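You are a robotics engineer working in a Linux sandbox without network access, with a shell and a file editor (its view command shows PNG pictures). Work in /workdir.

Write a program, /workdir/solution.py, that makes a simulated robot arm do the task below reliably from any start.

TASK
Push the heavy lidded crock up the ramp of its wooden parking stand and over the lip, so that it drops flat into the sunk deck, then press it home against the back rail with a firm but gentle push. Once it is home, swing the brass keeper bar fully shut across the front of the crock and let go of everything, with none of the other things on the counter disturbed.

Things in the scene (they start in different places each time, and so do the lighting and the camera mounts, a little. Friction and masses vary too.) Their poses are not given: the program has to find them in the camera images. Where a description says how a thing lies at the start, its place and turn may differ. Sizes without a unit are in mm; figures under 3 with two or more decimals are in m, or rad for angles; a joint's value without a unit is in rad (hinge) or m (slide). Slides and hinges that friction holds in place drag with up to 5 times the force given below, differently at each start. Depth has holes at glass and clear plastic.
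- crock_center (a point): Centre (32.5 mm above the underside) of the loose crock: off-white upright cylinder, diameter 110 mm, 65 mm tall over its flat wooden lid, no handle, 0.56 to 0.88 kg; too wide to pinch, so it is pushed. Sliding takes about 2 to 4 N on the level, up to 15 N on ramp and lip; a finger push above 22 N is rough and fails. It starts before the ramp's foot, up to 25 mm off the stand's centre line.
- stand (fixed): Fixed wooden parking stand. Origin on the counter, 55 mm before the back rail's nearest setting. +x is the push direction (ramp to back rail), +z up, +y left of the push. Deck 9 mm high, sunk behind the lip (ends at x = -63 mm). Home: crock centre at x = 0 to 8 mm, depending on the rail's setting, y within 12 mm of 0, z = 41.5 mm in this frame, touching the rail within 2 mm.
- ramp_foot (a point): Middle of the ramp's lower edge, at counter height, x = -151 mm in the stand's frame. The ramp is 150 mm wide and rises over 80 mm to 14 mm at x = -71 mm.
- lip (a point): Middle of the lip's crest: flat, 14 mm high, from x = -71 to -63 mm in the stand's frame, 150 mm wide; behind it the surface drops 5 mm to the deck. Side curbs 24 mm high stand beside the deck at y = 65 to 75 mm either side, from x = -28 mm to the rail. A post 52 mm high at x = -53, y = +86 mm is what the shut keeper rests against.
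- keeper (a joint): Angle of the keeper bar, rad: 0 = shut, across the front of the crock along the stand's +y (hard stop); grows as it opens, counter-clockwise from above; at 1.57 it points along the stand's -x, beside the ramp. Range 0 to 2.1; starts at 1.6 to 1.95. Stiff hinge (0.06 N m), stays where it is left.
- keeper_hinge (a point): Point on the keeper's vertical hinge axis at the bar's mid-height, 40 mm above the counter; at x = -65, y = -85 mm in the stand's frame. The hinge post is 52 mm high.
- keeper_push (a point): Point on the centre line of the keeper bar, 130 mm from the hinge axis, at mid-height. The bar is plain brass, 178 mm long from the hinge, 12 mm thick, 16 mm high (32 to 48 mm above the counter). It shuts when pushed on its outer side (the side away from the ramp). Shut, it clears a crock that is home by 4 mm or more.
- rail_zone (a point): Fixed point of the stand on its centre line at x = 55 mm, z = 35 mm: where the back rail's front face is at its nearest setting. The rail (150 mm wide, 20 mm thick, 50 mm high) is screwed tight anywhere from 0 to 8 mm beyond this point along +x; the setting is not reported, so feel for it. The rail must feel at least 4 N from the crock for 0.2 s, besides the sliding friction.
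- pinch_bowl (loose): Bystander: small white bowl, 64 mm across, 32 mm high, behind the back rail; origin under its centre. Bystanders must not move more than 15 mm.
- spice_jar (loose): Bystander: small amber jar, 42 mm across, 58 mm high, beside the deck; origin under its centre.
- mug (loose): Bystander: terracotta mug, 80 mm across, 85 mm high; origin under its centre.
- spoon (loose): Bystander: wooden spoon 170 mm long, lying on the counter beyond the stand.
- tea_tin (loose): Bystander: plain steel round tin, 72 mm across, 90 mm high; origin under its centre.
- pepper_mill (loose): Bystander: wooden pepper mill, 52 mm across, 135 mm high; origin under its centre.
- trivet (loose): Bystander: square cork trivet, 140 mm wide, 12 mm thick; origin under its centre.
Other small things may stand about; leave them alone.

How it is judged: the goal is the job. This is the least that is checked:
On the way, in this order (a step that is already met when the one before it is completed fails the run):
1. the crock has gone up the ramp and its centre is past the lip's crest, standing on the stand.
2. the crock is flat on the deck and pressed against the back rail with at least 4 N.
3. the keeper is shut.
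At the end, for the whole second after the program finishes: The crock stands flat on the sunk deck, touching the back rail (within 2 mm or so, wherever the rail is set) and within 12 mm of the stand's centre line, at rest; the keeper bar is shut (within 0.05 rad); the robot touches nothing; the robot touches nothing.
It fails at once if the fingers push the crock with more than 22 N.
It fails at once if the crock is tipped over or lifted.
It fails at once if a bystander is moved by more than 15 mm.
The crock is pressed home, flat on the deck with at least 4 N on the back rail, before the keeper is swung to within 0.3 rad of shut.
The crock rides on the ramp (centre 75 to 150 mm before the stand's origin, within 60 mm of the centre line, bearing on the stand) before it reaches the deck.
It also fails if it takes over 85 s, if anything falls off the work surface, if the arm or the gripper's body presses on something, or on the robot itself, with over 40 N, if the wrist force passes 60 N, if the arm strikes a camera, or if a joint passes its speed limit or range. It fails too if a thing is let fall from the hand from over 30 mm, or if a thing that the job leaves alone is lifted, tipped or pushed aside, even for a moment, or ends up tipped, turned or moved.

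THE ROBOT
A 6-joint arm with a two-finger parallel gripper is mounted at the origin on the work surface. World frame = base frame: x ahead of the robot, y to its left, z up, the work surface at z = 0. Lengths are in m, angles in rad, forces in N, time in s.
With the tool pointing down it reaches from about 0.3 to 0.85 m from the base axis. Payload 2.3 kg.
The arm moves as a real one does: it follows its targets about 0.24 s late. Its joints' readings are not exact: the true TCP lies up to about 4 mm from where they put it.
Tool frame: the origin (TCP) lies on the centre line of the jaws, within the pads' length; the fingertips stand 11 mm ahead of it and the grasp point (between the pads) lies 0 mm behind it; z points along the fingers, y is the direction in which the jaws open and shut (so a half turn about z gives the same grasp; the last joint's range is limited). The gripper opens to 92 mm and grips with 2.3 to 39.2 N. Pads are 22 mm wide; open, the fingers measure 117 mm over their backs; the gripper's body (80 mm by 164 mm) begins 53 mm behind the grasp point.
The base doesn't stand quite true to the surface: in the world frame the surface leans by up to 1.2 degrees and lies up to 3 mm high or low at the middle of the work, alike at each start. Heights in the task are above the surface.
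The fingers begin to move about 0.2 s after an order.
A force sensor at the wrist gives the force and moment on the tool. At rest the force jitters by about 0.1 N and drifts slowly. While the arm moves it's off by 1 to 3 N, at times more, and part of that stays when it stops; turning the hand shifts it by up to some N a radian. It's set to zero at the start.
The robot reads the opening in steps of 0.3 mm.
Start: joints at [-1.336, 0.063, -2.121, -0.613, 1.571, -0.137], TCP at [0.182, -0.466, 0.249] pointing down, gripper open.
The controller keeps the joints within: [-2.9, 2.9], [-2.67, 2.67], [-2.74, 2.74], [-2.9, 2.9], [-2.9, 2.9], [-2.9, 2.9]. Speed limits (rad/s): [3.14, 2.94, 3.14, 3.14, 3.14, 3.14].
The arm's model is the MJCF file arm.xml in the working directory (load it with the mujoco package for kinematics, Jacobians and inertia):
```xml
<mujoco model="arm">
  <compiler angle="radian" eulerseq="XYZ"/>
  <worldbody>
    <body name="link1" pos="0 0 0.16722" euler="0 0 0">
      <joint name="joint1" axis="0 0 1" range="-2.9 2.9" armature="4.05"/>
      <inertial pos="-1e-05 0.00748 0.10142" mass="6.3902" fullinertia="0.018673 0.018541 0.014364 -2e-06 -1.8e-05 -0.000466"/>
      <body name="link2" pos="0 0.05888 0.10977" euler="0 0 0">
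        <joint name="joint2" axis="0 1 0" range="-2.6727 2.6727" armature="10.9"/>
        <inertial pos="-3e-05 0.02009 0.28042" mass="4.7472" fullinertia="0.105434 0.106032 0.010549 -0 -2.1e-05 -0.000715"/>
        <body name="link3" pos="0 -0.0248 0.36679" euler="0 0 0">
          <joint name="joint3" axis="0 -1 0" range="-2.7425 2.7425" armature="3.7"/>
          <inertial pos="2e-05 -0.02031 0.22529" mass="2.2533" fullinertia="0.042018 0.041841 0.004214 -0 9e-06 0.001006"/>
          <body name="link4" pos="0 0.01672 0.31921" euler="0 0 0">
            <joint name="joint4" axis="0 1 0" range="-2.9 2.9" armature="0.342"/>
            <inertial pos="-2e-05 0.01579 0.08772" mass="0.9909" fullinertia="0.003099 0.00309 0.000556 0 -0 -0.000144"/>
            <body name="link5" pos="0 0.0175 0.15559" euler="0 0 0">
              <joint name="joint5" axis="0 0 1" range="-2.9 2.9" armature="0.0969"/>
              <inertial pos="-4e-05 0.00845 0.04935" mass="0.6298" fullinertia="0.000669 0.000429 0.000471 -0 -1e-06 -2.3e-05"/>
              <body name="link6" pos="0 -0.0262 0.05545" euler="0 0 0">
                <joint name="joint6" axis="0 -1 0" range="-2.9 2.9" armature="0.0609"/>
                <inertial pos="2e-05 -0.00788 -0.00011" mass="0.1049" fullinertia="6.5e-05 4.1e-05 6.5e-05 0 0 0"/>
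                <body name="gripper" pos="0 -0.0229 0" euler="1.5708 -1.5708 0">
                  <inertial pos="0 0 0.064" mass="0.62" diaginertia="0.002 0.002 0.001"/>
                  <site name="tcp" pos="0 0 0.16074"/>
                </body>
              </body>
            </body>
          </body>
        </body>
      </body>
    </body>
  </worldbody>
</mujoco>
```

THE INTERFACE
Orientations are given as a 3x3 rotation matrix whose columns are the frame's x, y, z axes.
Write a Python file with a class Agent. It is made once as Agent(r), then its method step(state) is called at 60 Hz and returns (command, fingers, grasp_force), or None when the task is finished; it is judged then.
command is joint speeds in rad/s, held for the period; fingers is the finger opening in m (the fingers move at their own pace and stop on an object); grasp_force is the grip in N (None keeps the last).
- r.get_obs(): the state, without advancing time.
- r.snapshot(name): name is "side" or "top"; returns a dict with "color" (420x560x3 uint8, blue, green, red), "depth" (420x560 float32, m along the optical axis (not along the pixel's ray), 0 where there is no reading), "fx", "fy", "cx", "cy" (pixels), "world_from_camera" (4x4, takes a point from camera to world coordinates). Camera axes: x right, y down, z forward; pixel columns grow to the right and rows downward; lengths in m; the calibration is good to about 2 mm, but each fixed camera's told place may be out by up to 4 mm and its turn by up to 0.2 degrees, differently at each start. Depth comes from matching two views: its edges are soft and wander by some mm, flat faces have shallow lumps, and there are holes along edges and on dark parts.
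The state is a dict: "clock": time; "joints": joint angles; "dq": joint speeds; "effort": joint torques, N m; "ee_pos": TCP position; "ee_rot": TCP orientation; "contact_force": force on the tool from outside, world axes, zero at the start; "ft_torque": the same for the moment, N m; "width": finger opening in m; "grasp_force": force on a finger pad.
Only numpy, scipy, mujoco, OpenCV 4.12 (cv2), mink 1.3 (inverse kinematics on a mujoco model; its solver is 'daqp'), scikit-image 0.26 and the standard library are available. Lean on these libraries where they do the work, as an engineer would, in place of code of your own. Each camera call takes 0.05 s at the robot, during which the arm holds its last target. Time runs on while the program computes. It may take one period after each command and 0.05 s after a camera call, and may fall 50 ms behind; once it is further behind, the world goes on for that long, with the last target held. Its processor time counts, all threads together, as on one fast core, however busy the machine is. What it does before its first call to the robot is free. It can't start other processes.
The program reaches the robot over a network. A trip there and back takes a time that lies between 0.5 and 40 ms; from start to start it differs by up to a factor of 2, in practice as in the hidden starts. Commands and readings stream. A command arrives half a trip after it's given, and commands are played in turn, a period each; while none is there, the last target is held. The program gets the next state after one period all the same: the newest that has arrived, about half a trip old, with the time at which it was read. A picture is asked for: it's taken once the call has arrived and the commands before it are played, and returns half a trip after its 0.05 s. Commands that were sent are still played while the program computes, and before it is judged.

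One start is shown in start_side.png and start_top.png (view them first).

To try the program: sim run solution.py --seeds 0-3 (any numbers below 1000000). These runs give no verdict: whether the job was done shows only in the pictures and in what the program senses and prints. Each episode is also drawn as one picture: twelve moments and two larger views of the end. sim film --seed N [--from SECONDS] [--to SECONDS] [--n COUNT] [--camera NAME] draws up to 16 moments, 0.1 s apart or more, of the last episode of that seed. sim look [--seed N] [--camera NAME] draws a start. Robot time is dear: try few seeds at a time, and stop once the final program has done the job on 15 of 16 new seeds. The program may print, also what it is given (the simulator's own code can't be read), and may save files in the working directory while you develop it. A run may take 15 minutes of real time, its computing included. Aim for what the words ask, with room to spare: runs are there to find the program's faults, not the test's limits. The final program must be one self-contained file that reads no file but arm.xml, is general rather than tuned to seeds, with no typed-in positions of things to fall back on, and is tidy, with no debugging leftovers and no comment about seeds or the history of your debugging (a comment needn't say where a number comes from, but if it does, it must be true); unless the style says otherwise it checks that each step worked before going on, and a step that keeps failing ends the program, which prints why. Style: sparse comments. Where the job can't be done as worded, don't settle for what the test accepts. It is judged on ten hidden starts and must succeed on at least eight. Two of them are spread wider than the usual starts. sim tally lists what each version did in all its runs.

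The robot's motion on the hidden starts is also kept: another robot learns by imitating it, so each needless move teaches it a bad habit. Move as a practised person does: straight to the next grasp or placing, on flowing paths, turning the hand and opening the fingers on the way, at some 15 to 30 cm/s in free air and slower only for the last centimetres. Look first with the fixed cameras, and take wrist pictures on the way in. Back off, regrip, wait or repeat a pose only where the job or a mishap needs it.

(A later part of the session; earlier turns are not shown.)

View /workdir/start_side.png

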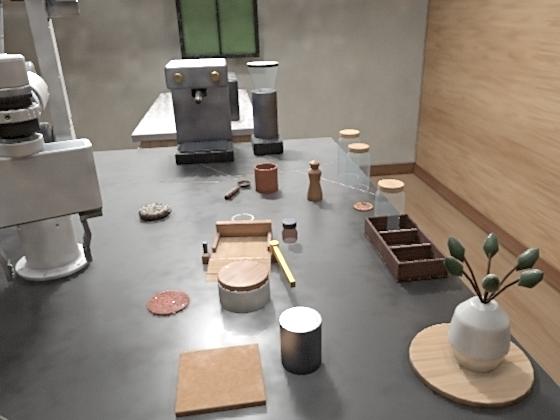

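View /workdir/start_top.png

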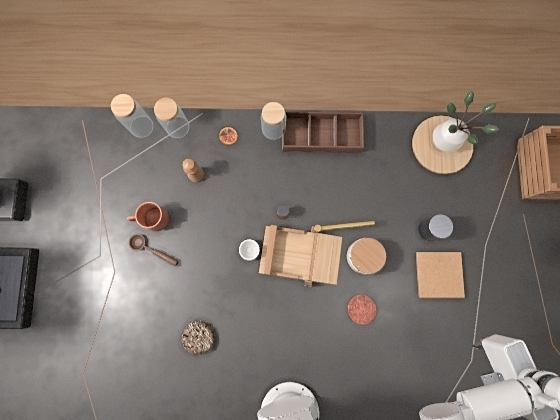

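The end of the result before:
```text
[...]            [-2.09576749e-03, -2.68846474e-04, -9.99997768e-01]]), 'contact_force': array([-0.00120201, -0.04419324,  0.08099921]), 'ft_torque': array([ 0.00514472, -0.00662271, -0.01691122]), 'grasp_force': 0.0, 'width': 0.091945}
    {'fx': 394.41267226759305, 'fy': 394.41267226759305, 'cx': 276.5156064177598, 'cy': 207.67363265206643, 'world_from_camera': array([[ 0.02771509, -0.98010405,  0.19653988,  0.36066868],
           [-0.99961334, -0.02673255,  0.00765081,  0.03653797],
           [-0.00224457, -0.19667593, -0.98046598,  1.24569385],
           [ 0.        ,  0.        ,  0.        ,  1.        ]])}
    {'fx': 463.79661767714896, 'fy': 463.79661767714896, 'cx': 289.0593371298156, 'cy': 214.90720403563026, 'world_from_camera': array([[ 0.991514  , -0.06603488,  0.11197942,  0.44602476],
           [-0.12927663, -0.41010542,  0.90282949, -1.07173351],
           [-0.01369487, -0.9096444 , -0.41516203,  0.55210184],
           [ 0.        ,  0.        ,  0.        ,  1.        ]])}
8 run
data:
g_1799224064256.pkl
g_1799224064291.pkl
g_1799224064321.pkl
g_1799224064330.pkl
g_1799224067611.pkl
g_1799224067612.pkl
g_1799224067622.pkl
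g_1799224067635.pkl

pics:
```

```bash
cd /workdir; cat > v.py <<'E'
import pickle,glob,numpy as np,cv2
fs=sorted(glob.glob('data/g_*.pkl'))
D=[pickle.load(open(f,'rb')) for f in fs]
for n in('top','side'):
    ims=[d[n]['color'] for d in D]
    cv2.imwrite(f'pics/all_{n}.png',np.vstack([np.hstack(ims[i:i+3]+[ims[0]*0]*(3-len(ims[i:i+3]))) for i in (0,3,6)]))
E
python v.py; ls pics
```

View /workdir/pics/all_top.png

View /workdir/pics/all_side.png

```text
all_side.png
all_top.png
```

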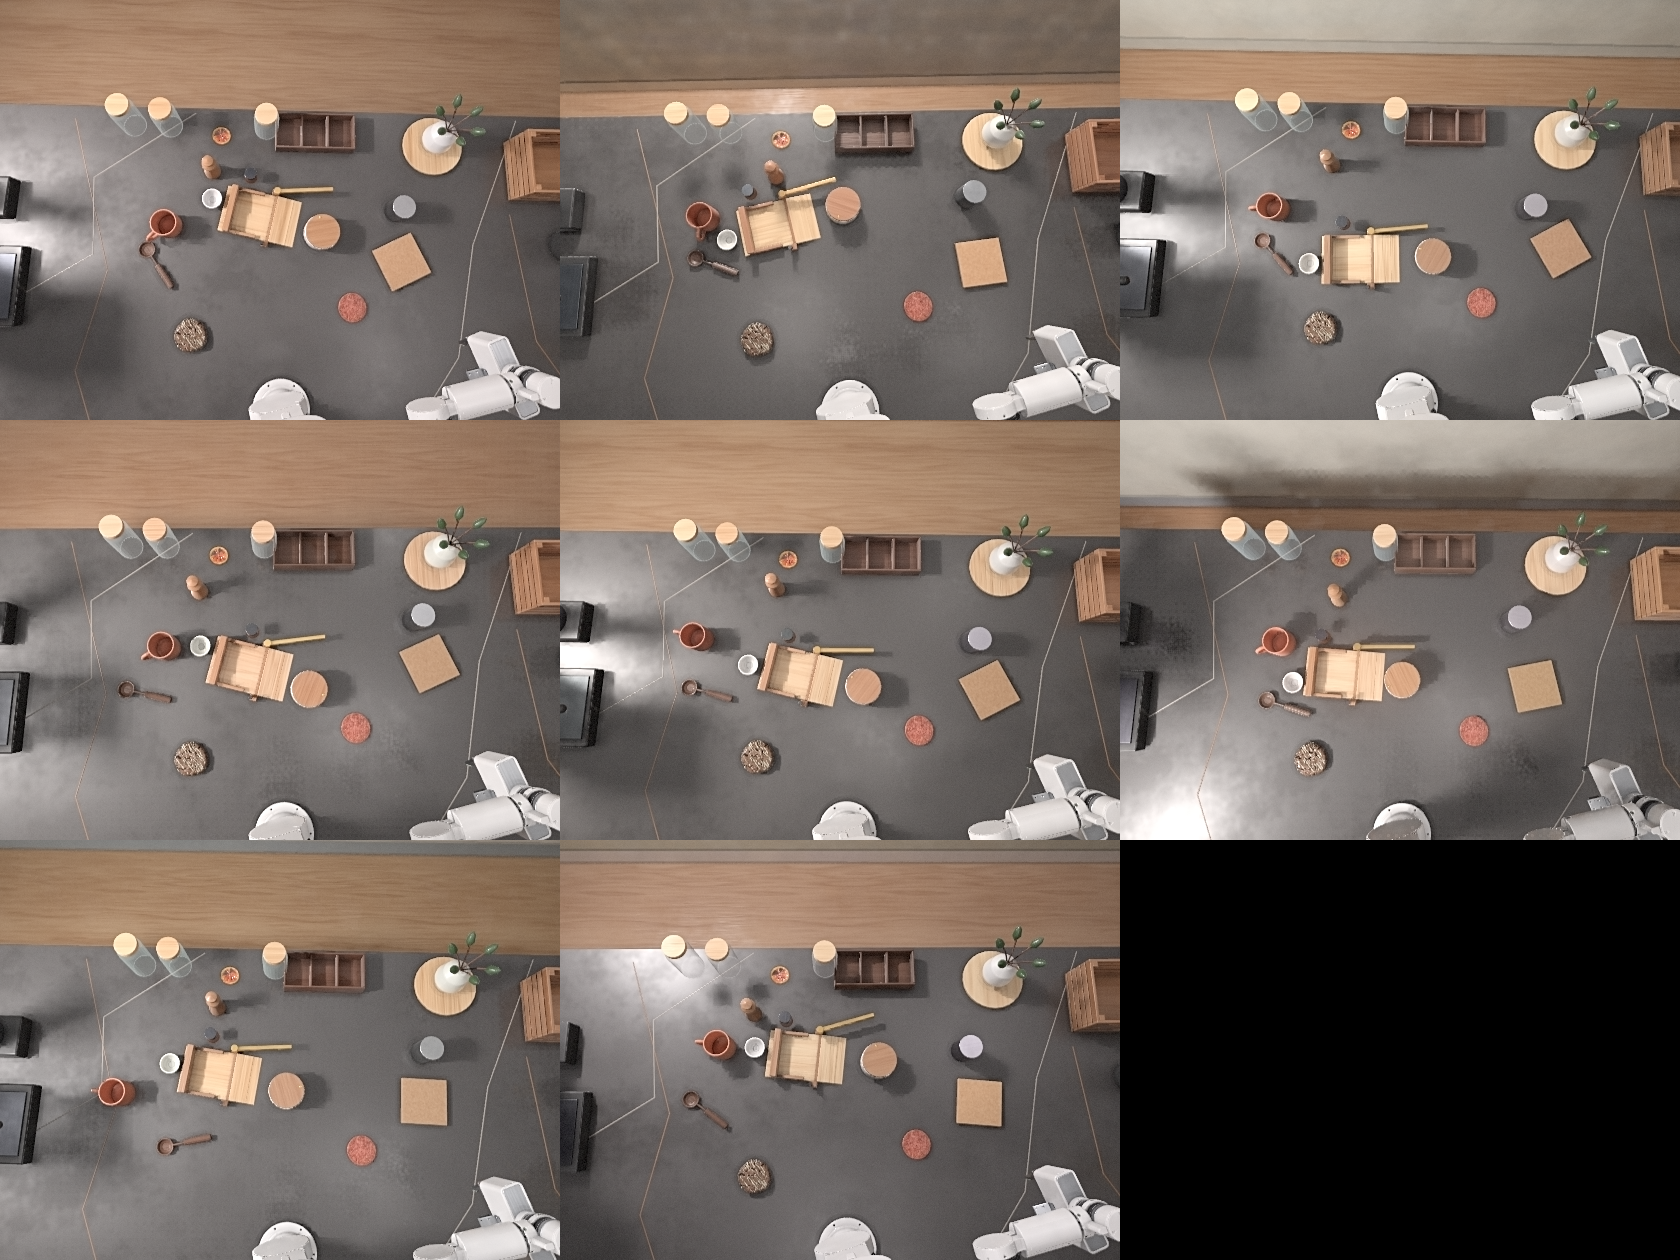

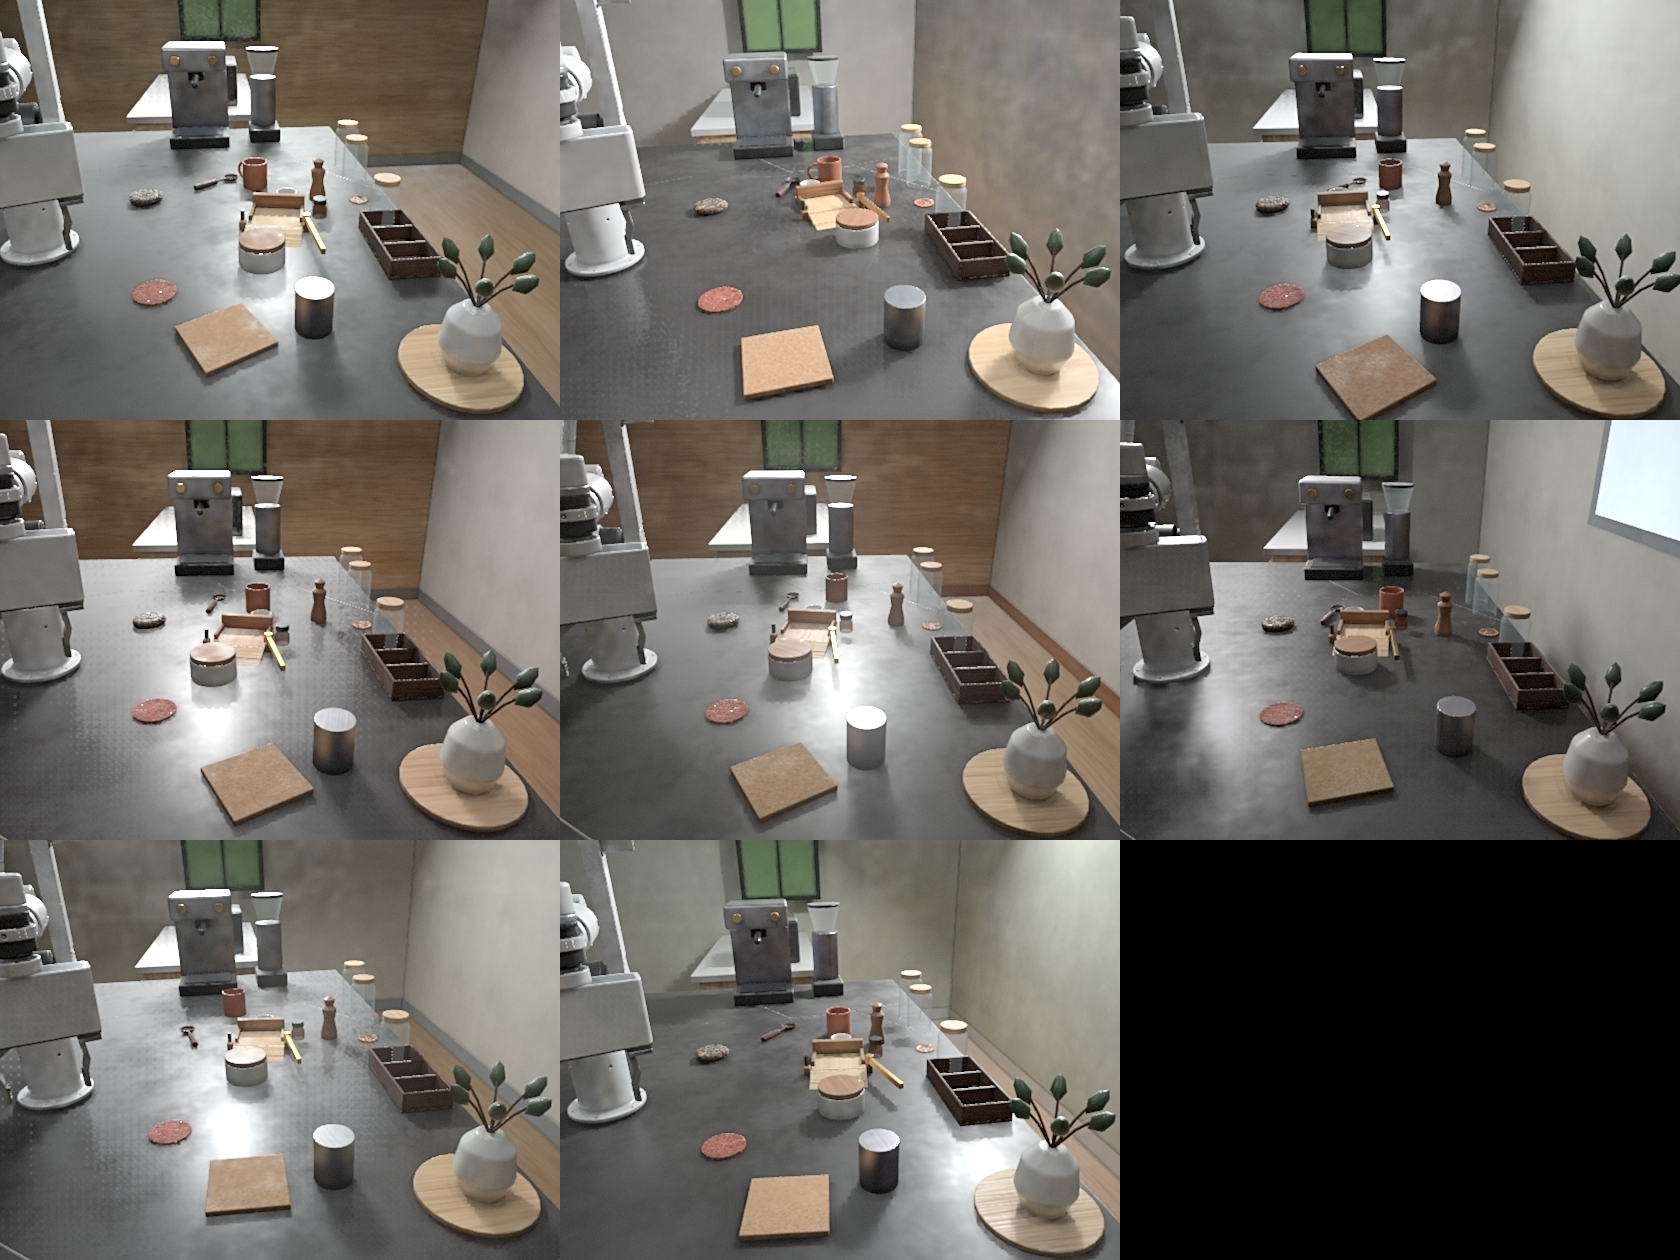

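```bash
cd /workdir; cat > v2.py <<'E'
import pickle,glob,numpy as np,cv2
fs=sorted(glob.glob('data/g_*.pkl'))
D=[pickle.load(open(f,'rb')) for f in fs]
def cloud(s):
    d=s['depth'];v,u=np.mgrid[:420,:560]
    p=np.stack([(u-s['cx'])/s['fx']*d,(v-s['cy'])/s['fy']*d,d],-1)
    T=s['world_from_camera'];return p@T[:3,:3].T+T[:3,3],d>0
def plane(P,ok):
    m=ok&(P[...,0]>.2)&(P[...,0]<.8)&(abs(P[...,1])<.45)&(abs(P[...,2])<.02)
    p=P[m];A=np.c_[p[:,:2]-[.55,0],np.ones(len(p))];k=np.ones(len(p),bool)
    for t in(.01,.005,.003,.003,.003):
        c=np.linalg.lstsq(A[k],p[k,2],rcond=None)[0];r=p[:,2]-A@c;k=abs(r)<t
    return c,r[k].std()
rows=[]
for i,d in enumerate(D):
    out=[]
    for n in('top','side'):
        P,ok=cloud(d[n]);c,sd=plane(P,ok);print(i,n,c.round(4),round(sd,4), np.std((d[n]['depth']-d[n+'2']['depth'])[200:300,200:300][(d[n]['depth']*d[n+'2']['depth'])[200:300,200:300]>0]))
        h=P[...,2]-(P[...,:2]-[.55,0])@c[:2]-c[2]
        im=cv2.applyColorMap(np.clip((h+.005)/.08*255,0,255).astype('uint8'),cv2.COLORMAP_TURBO);im[~ok]=0
        sl=np.s_[160:300,170:370] if n=='top' else np.s_[160:300,170:370]
        out+=[cv2.resize(x[sl],None,fx=4,fy=4,interpolation=cv2.INTER_NEAREST) for x in(d[n]['color'],im)]
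    if i in(0,5): cv2.imwrite(f'pics/h{i}.png',np.vstack([np.hstack(out[:2]),np.hstack(out[2:])]))
E
python v2.py
```

View /workdir/pics/h0.png

View /workdir/pics/h5.png

```text
0 top [ 0.0154 -0.0089  0.0014] 0.0016 0.004112546
0 side [ 0.016  -0.0058  0.0016] 0.0015 0.005681095
1 top [ 0.0109 -0.0059  0.0016] 0.0016 0.0040619876
1 side [ 0.0103 -0.0089  0.0005] 0.0015 0.0053685033
2 top [ 0.0125 -0.0102 -0.0021] 0.0016 0.0047147227
2 side [ 0.0136 -0.0099 -0.003 ] 0.0015 0.0051209456
3 top [ 0.0128 -0.007   0.001 ] 0.0016 0.004306869
3 side [ 0.0094 -0.0053 -0.0013] 0.0015 0.0054346295
4 top [ 0.0122 -0.0061 -0.0034] 0.0016 0.0045864014
4 side [ 0.0095 -0.0072 -0.0012] 0.0015 0.006635813
5 top [ 0.0121 -0.0094 -0.0016] 0.0016 0.004542946
5 side [ 0.0167 -0.0066  0.0016] 0.0015 0.005148612
6 top [ 0.0157 -0.0097 -0.0021] 0.0016 0.0044048773
6 side [ 0.0116 -0.0074 -0.0013] 0.0015 0.005192542
7 top [ 0.0125 -0.0081 -0.0012] 0.0016 0.004040398
7 side [ 0.0125 -0.0069  0.0028] 0.0015 0.0055117845
```

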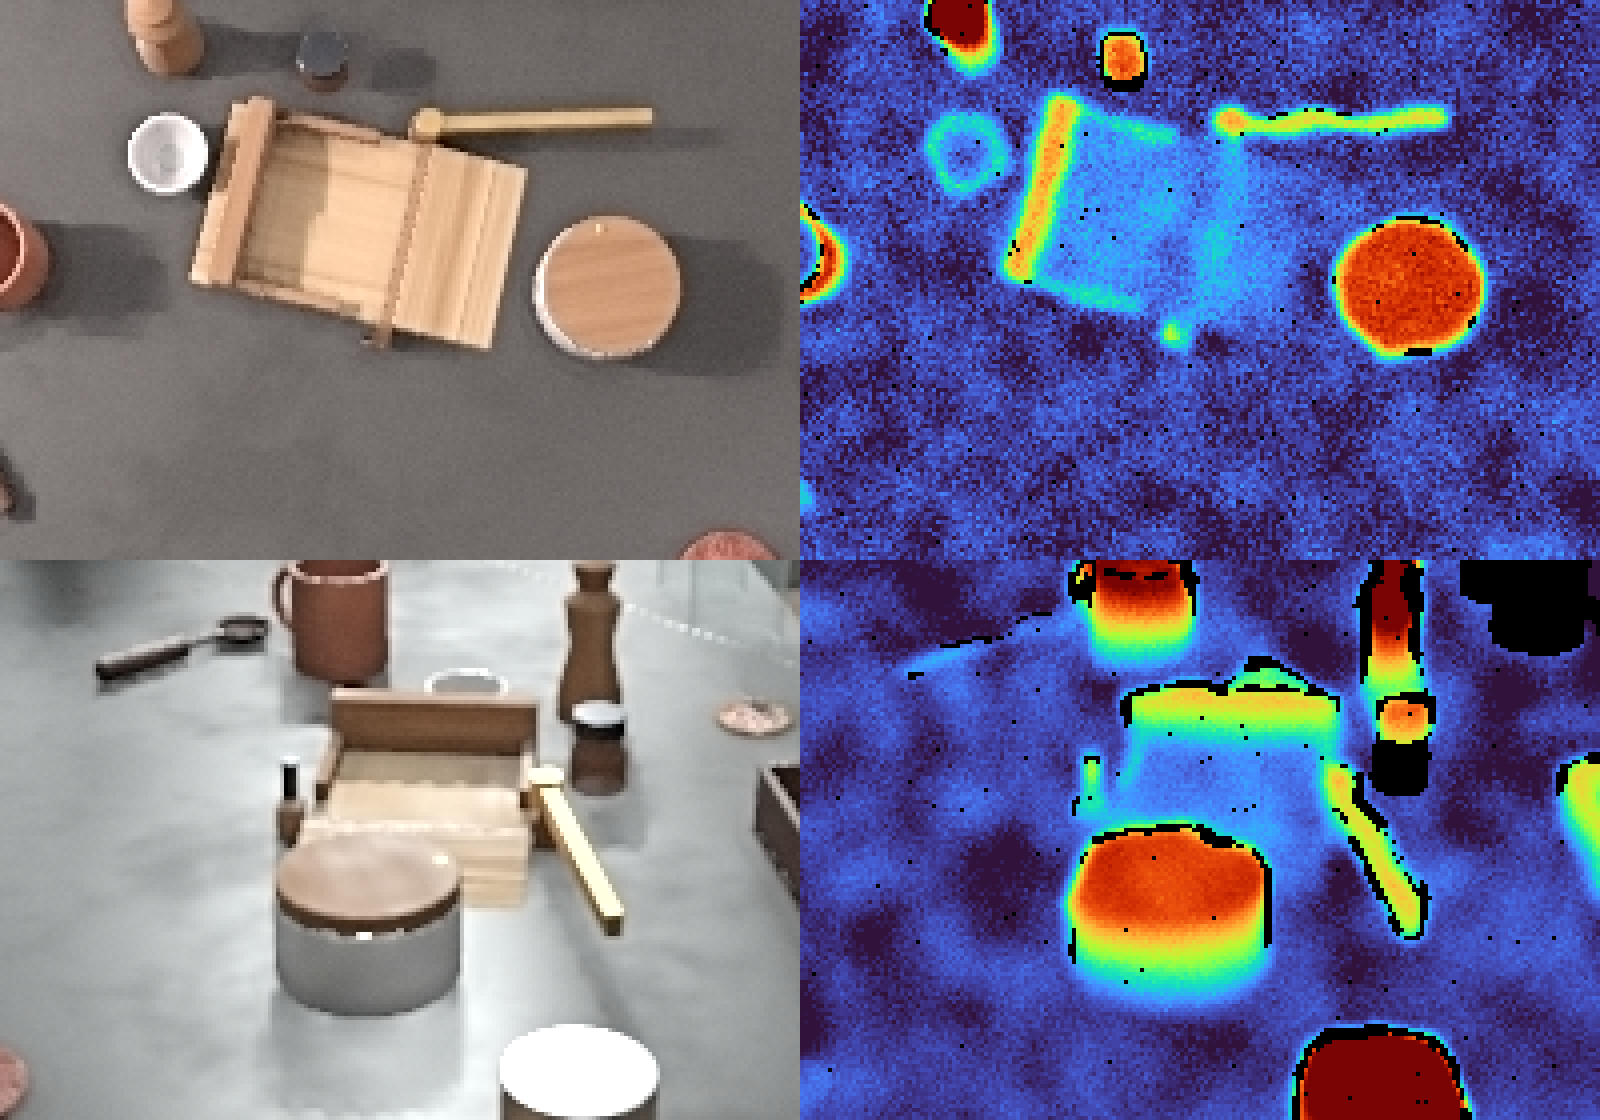

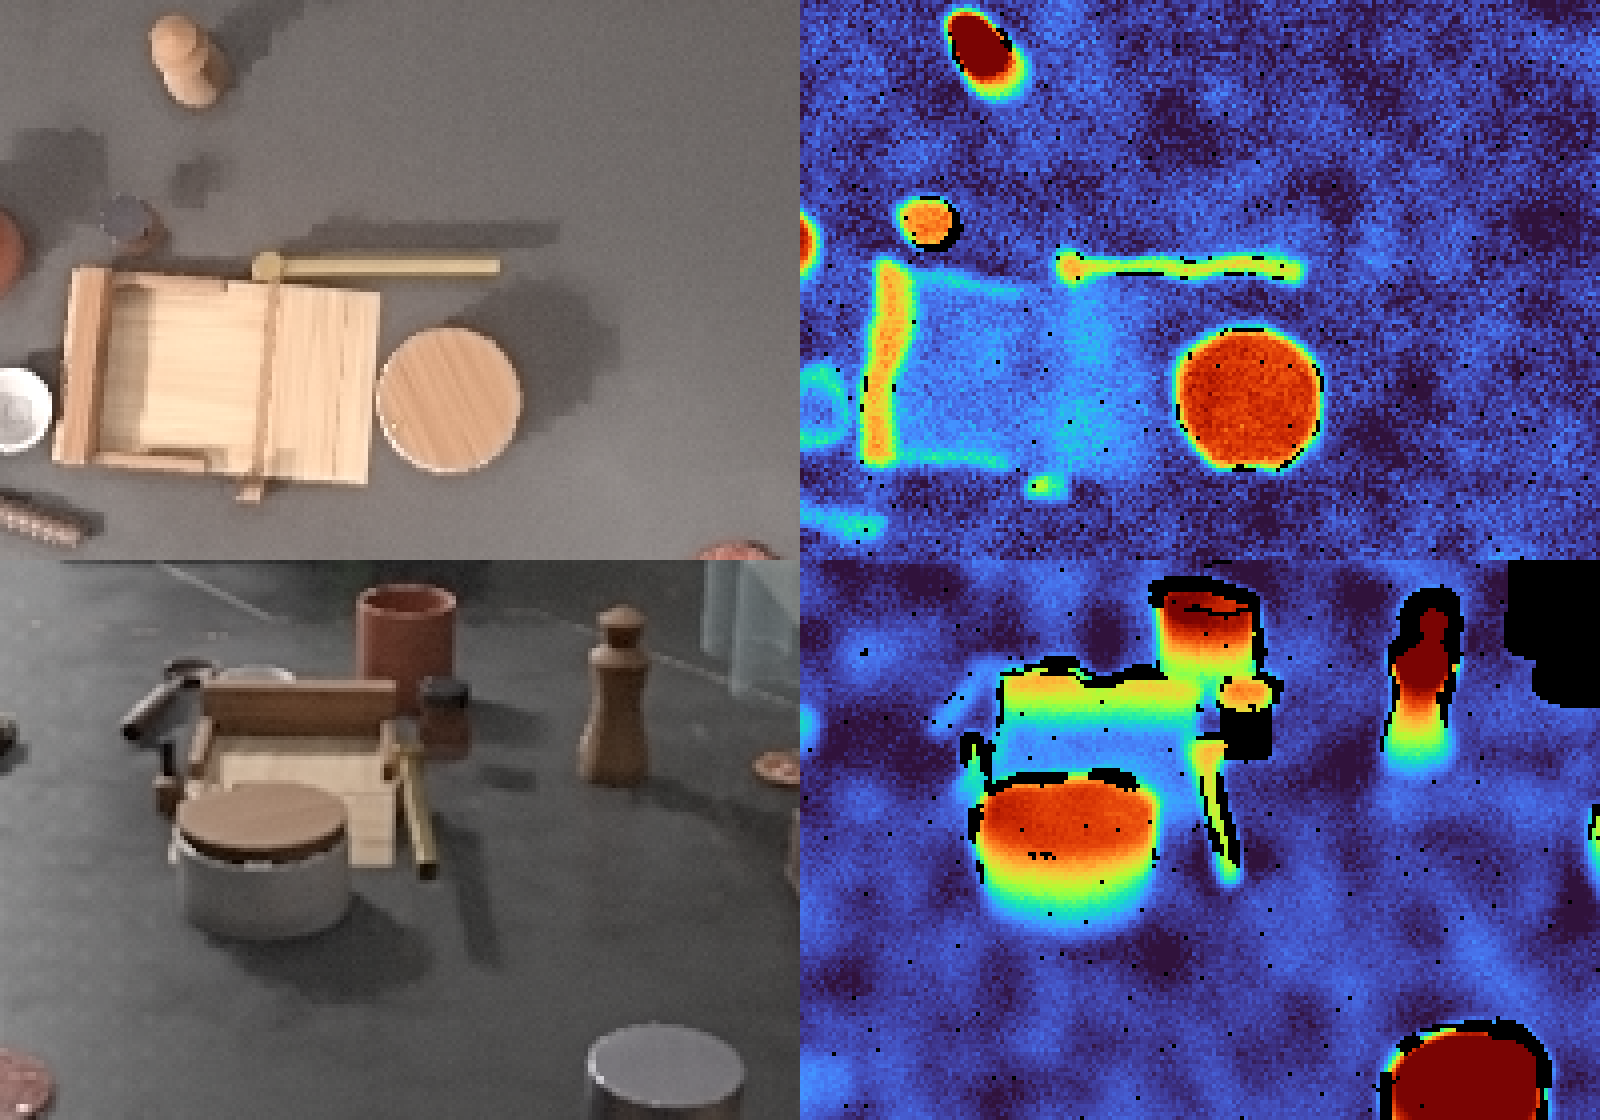

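```bash
cd /workdir; cat > perc.py <<'E'
"""Push the crock up the ramp into its stand, press it home and shut the keeper."""
import cv2
import mink
import mujoco
import numpy as np
from scipy import ndimage
from scipy.interpolate import BSpline
from scipy.optimize import least_squares
from scipy.spatial.transform import Rotation

cv2.setNumThreads(1)
DT = 1 / 60

# Geometry in the stand's frame, m.
CROCK_R, CROCK_H = 0.055, 0.065
FOOT_X, CREST_X, LIP_END_X = -0.151, -0.071, -0.063
LIP_Z, DECK_Z, HALF_WIDTH = 0.014, 0.009, 0.075
RAIL_X, RAIL_PLAY = 0.055, 0.008
HINGE = np.array([-0.065, -0.085])
BAR_LENGTH, BAR_HALF, BAR_TOP = 0.178, 0.006, 0.048

# Height map of the counter within reach.
CELL = 0.004
MAP_X = np.arange(0.15, 0.98, CELL)
MAP_Y = np.arange(-0.60, 0.60, CELL)


class Failure(Exception):
    pass


def pose(x, y, yaw):
    T = np.eye(4)
    T[:2, :2] = [[np.cos(yaw), -np.sin(yaw)], [np.sin(yaw), np.cos(yaw)]]
    T[:2, 3] = x, y
    return T


def apply(T, points):
    return np.asarray(points) @ T[:3, :3].T + T[:3, 3]


def at_height(xy, z):
    xy = np.asarray(xy)
    return np.concatenate([xy, np.broadcast_to(z, xy.shape[:-1])[..., None]], -1)


def bar_axes(angle):
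    """Unit vectors along the keeper bar and out of its outer side."""
    s, c = np.sin(angle), np.cos(angle)
    return np.stack([-s, c], -1), np.stack([-c, -s], -1)


def counter_frame(plane):
    """World-from-counter transform for the plane z = a x + b y + c."""
    normal = np.array([-plane[0], -plane[1], 1.0])
    T = np.eye(4)
    T[:3, :3] = Rotation.align_vectors([normal], [[0, 0, 1]])[0].as_matrix()
    T[2, 3] = plane[2]
    return T


def stand_height(x, y):
    z = np.interp(x, [FOOT_X, CREST_X, LIP_END_X, LIP_END_X + 1e-4], [0, LIP_Z, LIP_Z, DECK_Z])
    rail = RAIL_X + RAIL_PLAY / 2
    z = np.where((x > -0.028) & (abs(y) > 0.065), 0.024, z)
    z = np.where(x > rail, 0.05, z)
    z = np.where((x > rail + 0.02) | (abs(y) > HALF_WIDTH), 0, z)
    z = np.where(np.hypot(x - HINGE[0], y - HINGE[1]) < 0.010, 0.052, z)
    return np.where(np.hypot(x + 0.053, y - 0.086) < 0.006, 0.052, z)


def stand_templates():
    span = np.arange(-36, 37) * CELL
    gx, gy = np.meshgrid(span, span, indexing="ij")
    templates = []
    for yaw in np.radians(np.arange(0, 360, 5)):
        x = gx * np.cos(yaw) + gy * np.sin(yaw) - 0.035
        y = gy * np.cos(yaw) - gx * np.sin(yaw)
        height = ndimage.gaussian_filter(stand_height(x, y), 1).astype(np.float32)
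        mask = ((abs(x + 0.035) < 0.122) & (abs(y) < 0.095)).astype(np.float32)
        templates.append((yaw, height, mask))
    return templates


class View:
    """One picture, with its points given in the frame of the counter."""

    def __init__(self, shot, plane=None):
        self.focal = np.array([shot["fx"], shot["fy"]])
        self.centre = np.array([shot["cx"], shot["cy"]])
        colour = shot["color"].astype(np.float32)
        self.warmth = colour[..., 2] - colour[..., 0]
        v, u = np.nonzero(shot["depth"])
        rays = at_height((np.c_[u, v] - self.centre) / self.focal, 1.0)
        points = apply(shot["world_from_camera"], rays * shot["depth"][v, u, None])
        points = points[(points[:, 0] > MAP_X[0]) & (points[:, 0] < MAP_X[-1])
                        & (abs(points[:, 1]) < MAP_Y[-1]) & (points[:, 2] > -0.03)]
        self.plane = self.fit_plane(points[::5]) if plane is None else plane
        level = np.linalg.inv(counter_frame(self.plane))
        self.points = apply(level, points)
        self.from_counter = np.linalg.inv(level @ shot["world_from_camera"])

    @staticmethod
    def fit_plane(points):
        A, z = at_height(points[:, :2], 1.0), points[:, 2]
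        keep = abs(z) < 0.02
        if keep.sum() < 500:
            raise Failure("the counter is not in view")
        for band in (0.010, 0.005, 0.003, 0.003, 0.003):
            plane = np.linalg.lstsq(A[keep], z[keep], rcond=None)[0]
            keep = abs(z - A @ plane) < band
        return plane

    def project(self, points):
        p = apply(self.from_counter, points)
        return p[..., :2] / p[..., 2:] * self.focal + self.centre

    def sample(self, pixels):
        return ndimage.map_coordinates(self.warmth, [pixels[..., 1], pixels[..., 0]], order=1)

    def height_map(self):
        cells = np.rint((self.points[:, :2] - [MAP_X[0], MAP_Y[0]]) / CELL).astype(int)
        grid = np.full((len(MAP_X), len(MAP_Y)), -1, np.float32)
        np.maximum.at(grid, tuple(np.clip(cells, 0, np.array(grid.shape) - 1).T), self.points[:, 2])
        nearest = ndimage.distance_transform_edt(grid < -0.5, return_distances=False, return_indices=True)
        return grid[tuple(nearest)]

    def fit_outline(self, outline, guess):
        """Fit outline(parameters) -> (points, outward normals) to the edges of wood or brass.

        Returns the parameters and the share of the outline that lies on such an edge."""
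        params = np.array(guess, float)
        for reach in (4.0, 2.5, 2.0):
            points, outward = outline(params)
            pixels = self.project(points)
            tangent = self.project(points + 1e-3 * np.cross([0, 0, 1], outward)) - pixels
            normal = np.c_[tangent[:, 1], -tangent[:, 0]] / np.linalg.norm(tangent, axis=1)[:, None]
            normal *= np.sign(np.sum(normal * (self.project(points + 1e-3 * outward) - pixels), 1))[:, None]
            steps = np.arange(-reach, reach + 0.01, 0.25)
            profile = self.sample(pixels[:, None] + steps[:, None] * normal[:, None])
            fall = -ndimage.gaussian_filter1d(profile, 2.5, axis=1, order=1, mode="nearest") / 0.25
            best = fall.argmax(1)
            good = (fall.max(1) > 5) & (best > 0) & (best < len(steps) - 1)
            if good.sum() < 8:
                return params, 0.0
            edge = pixels + steps[best, None] * normal

            def misfit(p):
                return np.sum((self.project(outline(p)[0]) - edge) * normal, 1)[good]

            fit = least_squares(misfit, params, loss="cauchy", f_scale=0.4, x_scale="jac", max_nfev=12)
            params = fit.x
        return params, np.sum(abs(fit.fun) < 0.8) / len(good)


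def find_stand(view, heights, templates):
    heights = np.clip(heights, 0, 0.07)
    half = cv2.pyrDown(heights)
    best = (np.inf,)
    for yaw, height, mask in templates:
        cost = cv2.matchTemplate(half, cv2.pyrDown(height), cv2.TM_SQDIFF, mask=mask[::2, ::2].copy())
        i, j = np.unravel_index(cost.argmin(), cost.shape)
        rms = np.sqrt(max(cost[i, j], 0) / mask[::2, ::2].sum())
        best = min(best, (rms, MAP_X[2 * i + 36] + 0.035 * np.cos(yaw), MAP_Y[2 * j + 36] + 0.035 * np.sin(yaw), yaw))
    rms, *guess = best

    x = np.arange(FOOT_X + 0.004, CREST_X - 0.008, 0.003)
    y = np.arange(-0.070, 0.071, 0.004)
    parts = [(np.c_[0 * y + FOOT_X, y, 0 * y], [-1, 0, 0])]
    eye = apply(np.linalg.inv(view.from_counter @ pose(*guess)), [0, 0, 0])
    for side in (-1, 1):
        hidden = side * eye[1] < HALF_WIDTH
        ramp = np.c_[x, 0 * x + side * HALF_WIDTH, stand_height(x, 0) * hidden]
        curb = np.c_[x + 0.123, ramp[:, 1], 0 * x + 0.024 * hidden]
        parts += [(ramp, [0, side, 0]), (curb, [0, side, 0])]
    points = np.vstack([p for p, _ in parts])
    outward = np.vstack([np.tile(n, (len(p), 1)) for p, n in parts])

    def outline(p):
        T = pose(*p)
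        return apply(T, points), outward @ T[:3, :3].T

    params, support = view.fit_outline(outline, guess)
    print(np.round(guess,4),rms,params.round(4),support)
    if rms > 0.009 or support < 0.4:
        raise Failure("cannot find the stand")
    return params


def find_crock(view, stand, x_range, floor):
    """Centre of the crock's lid in the stand's frame, or None."""
    top = floor + CROCK_H
    p = apply(np.linalg.inv(stand), view.points)
    p = p[(abs(p[:, 2] - top) < 0.008) & (abs(p[:, 1]) < 0.15)
          & (p[:, 0] > x_range[0] - CROCK_R) & (p[:, 0] < x_range[1] + CROCK_R), :2]
    if len(p) < 200:
        return None
    centre = np.median(p, 0)
    for _ in range(6):
        near = np.linalg.norm(p - centre, axis=1) < CROCK_R + 0.005
        if near.sum() < 200:
            return None
        centre = p[near].mean(0)
    turn = np.linspace(0, 2 * np.pi, 90, endpoint=False)
    ring = np.c_[np.cos(turn), np.sin(turn), 0 * turn]

    def outline(c):
        return apply(stand, CROCK_R * ring + [c[0], c[1], top]), ring @ stand[:3, :3].T

    c, support = view.fit_outline(outline, centre)
    print('crock',centre.round(4),c.round(4),support)
    return c if support > 0.4 else None


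def find_keeper(view, stand):
    """Angle of the keeper bar, or None."""
    p = apply(np.linalg.inv(stand), view.points)
    p = p[(p[:, 2] > 0.028) & (p[:, 2] < 0.056), :2] - HINGE
    p = p[np.linalg.norm(p, axis=1) < BAR_LENGTH]
    angles = np.arange(-0.05, 2.2, 0.02)
    along, across = (axis @ p.T for axis in bar_axes(angles))
    radii = np.arange(0.03, BAR_LENGTH, 0.01)
    on_bar = [a[abs(c) < 0.008] for a, c in zip(along, across)]
    score = [np.minimum(np.histogram(a, radii)[0], 10).sum() for a in on_bar]
    guess = angles[ndimage.gaussian_filter1d(np.array(score, float), 1).argmax()]
    if max(score) < 40:
        return None
    radius = np.tile(np.arange(0.03, BAR_LENGTH - 0.005, 0.004), 2)[:, None]
    side = np.repeat([-1, 1], len(radius) // 2)[:, None]

    def outline(a):
        along, across = bar_axes(a[0])
        points = at_height(HINGE + radius * along + side * BAR_HALF * across, BAR_TOP - 0.004)
        return apply(stand, points), at_height(side * across, 0.0) @ stand[:3, :3].T

    angle, support = view.fit_outline(outline, [guess])
    print('keeper',guess,max(score),angle,support)
    return angle[0] if support > 0.4 else guess
E
cat > tp.py <<'E'
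import pickle,glob,time,sys
from perc import *
fs=sorted(glob.glob('data/g_*.pkl'));T=stand_templates();ims=[]
for f in fs:
  d=pickle.load(open(f,'rb'))
  for n in ('top','top2'):
    t=time.process_time();v=View(d[n]);H=v.height_map();t1=time.process_time()
    s=find_stand(v,H,T);S=pose(*s);t2=time.process_time()
    c=find_crock(v,S,(-.35,-.19),0);a=find_keeper(v,S);print('t',t1-t,t2-t1,time.process_time()-t2)
  im=cv2.resize(d[n]['color'],None,fx=5,fy=5,interpolation=cv2.INTER_CUBIC)
  def dr(p):
    px=(v.project(apply(S,np.array(p,float)))+.5)*5-.5
    cv2.polylines(im,[np.int32(px*16)],False,(255,0,0),1,cv2.LINE_AA,4)
  dr([[-.071,-.075,.014],[-.151,-.075,0],[-.151,.075,0],[-.071,.075,.014],[-.071,-.075,.014]])
  for y in(-.075,.075):dr([[-.028,y,.024],[.055,y,.024]])
  dr([[.055,-.075,.05],[.055,.075,.05]])
  th=np.linspace(0,6.3,60);dr(np.c_[c[0]+.055*np.cos(th),c[1]+.055*np.sin(th),0*th+.065])
  dr(at_height([HINGE,HINGE+.178*bar_axes(a)[0]],.048))
  u,w=(v.project(apply(S,[-.11,0,0]))*5).astype(int);ims.append(im[w-250:w+250,u-400:u+400]);print()
cv2.imwrite('pics/fit.png',np.vstack([np.hstack(ims[i:i+2]) for i in(0,2,4,6)]))
E
OMP_NUM_THREADS=1 python tp.py
```

View /workdir/pics/fit.png

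```text
[0.5911 0.0978 1.309 ] 0.0052281213 [0.5903 0.1008 1.3577] 1.0
crock [-0.2287  0.0113] [-0.2283  0.01  ] 0.8777777777777778
keeper 1.85 129 [1.85032857] 0.875
t 0.042353472 0.10037897799999995 0.01819174400000001
[0.5911 0.1058 1.309 ] 0.0048797745 [0.5904 0.101  1.3588] 1.0
crock [-0.2288  0.0108] [-0.2283  0.0105] 0.8666666666666667
keeper 1.83 133 [1.82694907] 0.875
t 0.02627343999999998 0.09620794399999999 0.017854144000000072

[0.5439 0.2505 1.7453] 0.005738218 [0.5526 0.2493 1.784 ] 0.96875
crock [-0.2426 -0.0029] [-0.2435 -0.0042] 1.0
keeper 1.63 137 [1.60498215] 0.9305555555555556
t 0.02741816099999994 0.09566308300000004 0.01738414399999999
[0.5439 0.2505 1.7453] 0.005738789 [0.5526 0.2492 1.784 ] 1.0
crock [-0.2435 -0.0038] [-0.2425 -0.0052] 0.8777777777777778
keeper 1.65 123 [1.60530022] 0.9305555555555556
t 0.023705697999999997 0.094646593 0.015429772000000064

[0.4171 0.1949 1.4835] 0.005719786 [0.423  0.1879 1.5903] 0.984375
crock [-0.2529 -0.0091] [-0.2534 -0.0091] 0.8555555555555555
keeper 1.69 137 [1.68289652] 0.9861111111111112
t 0.030407663999999945 0.096712554 0.01759714400000001
[0.4171 0.1949 1.4835] 0.0055469587 [0.4229 0.188  1.5913] 0.9765625
crock [-0.2538 -0.0094] [-0.2541 -0.0091] 0.8444444444444444
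keeper 1.69 127 [1.68098914] 1.0
t 0.024851838999999876 0.09669458399999997 0.018780285000000063

[0.4871 0.1378 1.309 ] 0.004881943 [0.4893 0.1331 1.3285] 1.0
crock [-0.2204  0.0214] [-0.2197  0.0186] 0.6777777777777778
keeper 1.95 139 [1.92168368] 1.0
t 0.03275367499999993 0.0938141320000001 0.019232434999999937
[0.4871 0.1378 1.309 ] 0.004486334 [0.4896 0.1327 1.3286] 1.0
crock [-0.2203  0.0217] [-0.2167  0.0204] 0.5888888888888889
keeper 1.93 138 [1.93367232] 1.0
t 0.02394596800000004 0.09539304399999993 0.019304734999999962

[0.4631 0.1938 1.309 ] 0.0056945435 [0.4684 0.1847 1.3572] 1.0
crock [-0.2283 -0.0071] [-0.2275 -0.0071] 0.6888888888888889
keeper 1.81 126 [1.80070383] 1.0
t 0.03225749500000008 0.09356125199999998 0.01971115499999998
[0.4631 0.1858 1.309 ] 0.005978608 [0.4683 0.1848 1.3562] 1.0
crock [-0.2276 -0.0079] [-0.2277 -0.0083] 0.6333333333333333
keeper 1.81 123 [1.80303527] 0.9861111111111112
t 0.023068438000000135 0.09623452399999999 0.01973894499999984

[0.4601 0.2185 1.3963] 0.0064048357 [0.4673 0.2124 1.5013] 0.921875
crock [-0.2101  0.0038] [-0.2088  0.0042] 0.6444444444444445
keeper 1.67 128 [1.67080417] 1.0
t 0.030702412999999984 0.09700917500000017 0.017377672999999927
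[0.4601 0.2185 1.3963] 0.006265111 [0.4673 0.2125 1.5016] 0.90625
crock [-0.2103  0.0028] [-0.209   0.0038] 0.6888888888888889
keeper 1.67 123 [1.66940781] 1.0
t 0.02540735999999999 0.0989797659999998 0.016923643000000155

[0.5241 0.2585 1.3963] 0.00513374 [0.5226 0.2527 1.4328] 1.0
crock [-0.2442  0.0187] [-0.2426  0.0183] 0.8
keeper 1.81 139 [1.7638421] 0.9722222222222222
t 0.03189285400000008 0.09594479399999978 0.021737657000000077
[0.5241 0.2585 1.3963] 0.0057233735 [0.5226 0.2528 1.4319] 1.0
crock [-0.2444  0.017 ] [-0.2429  0.0179] 0.7444444444444445
keeper 1.81 131 [1.77327524] 0.8611111111111112
t 0.0252608190000001 0.094690033 0.01947543499999993

[0.5721 0.1465 1.3963] 0.0049218517 [0.5772 0.1501 1.4554] 1.0
crock [-0.2567 -0.0047] [-0.2552 -0.007 ] 0.7888888888888889
keeper 1.97 136 [1.96176105] 0.9861111111111112
t 0.02715830100000005 0.09622135399999987 0.018447533999999877
[0.5721 0.1465 1.3963] 0.004651802 [0.5771 0.1501 1.4533] 1.0
crock [-0.2558 -0.0051] [-0.2551 -0.0071] 0.7333333333333333
keeper 1.97 138 [1.96471073] 1.0
t 0.023429828000000263 0.09556323399999966 0.01811323400000031
```

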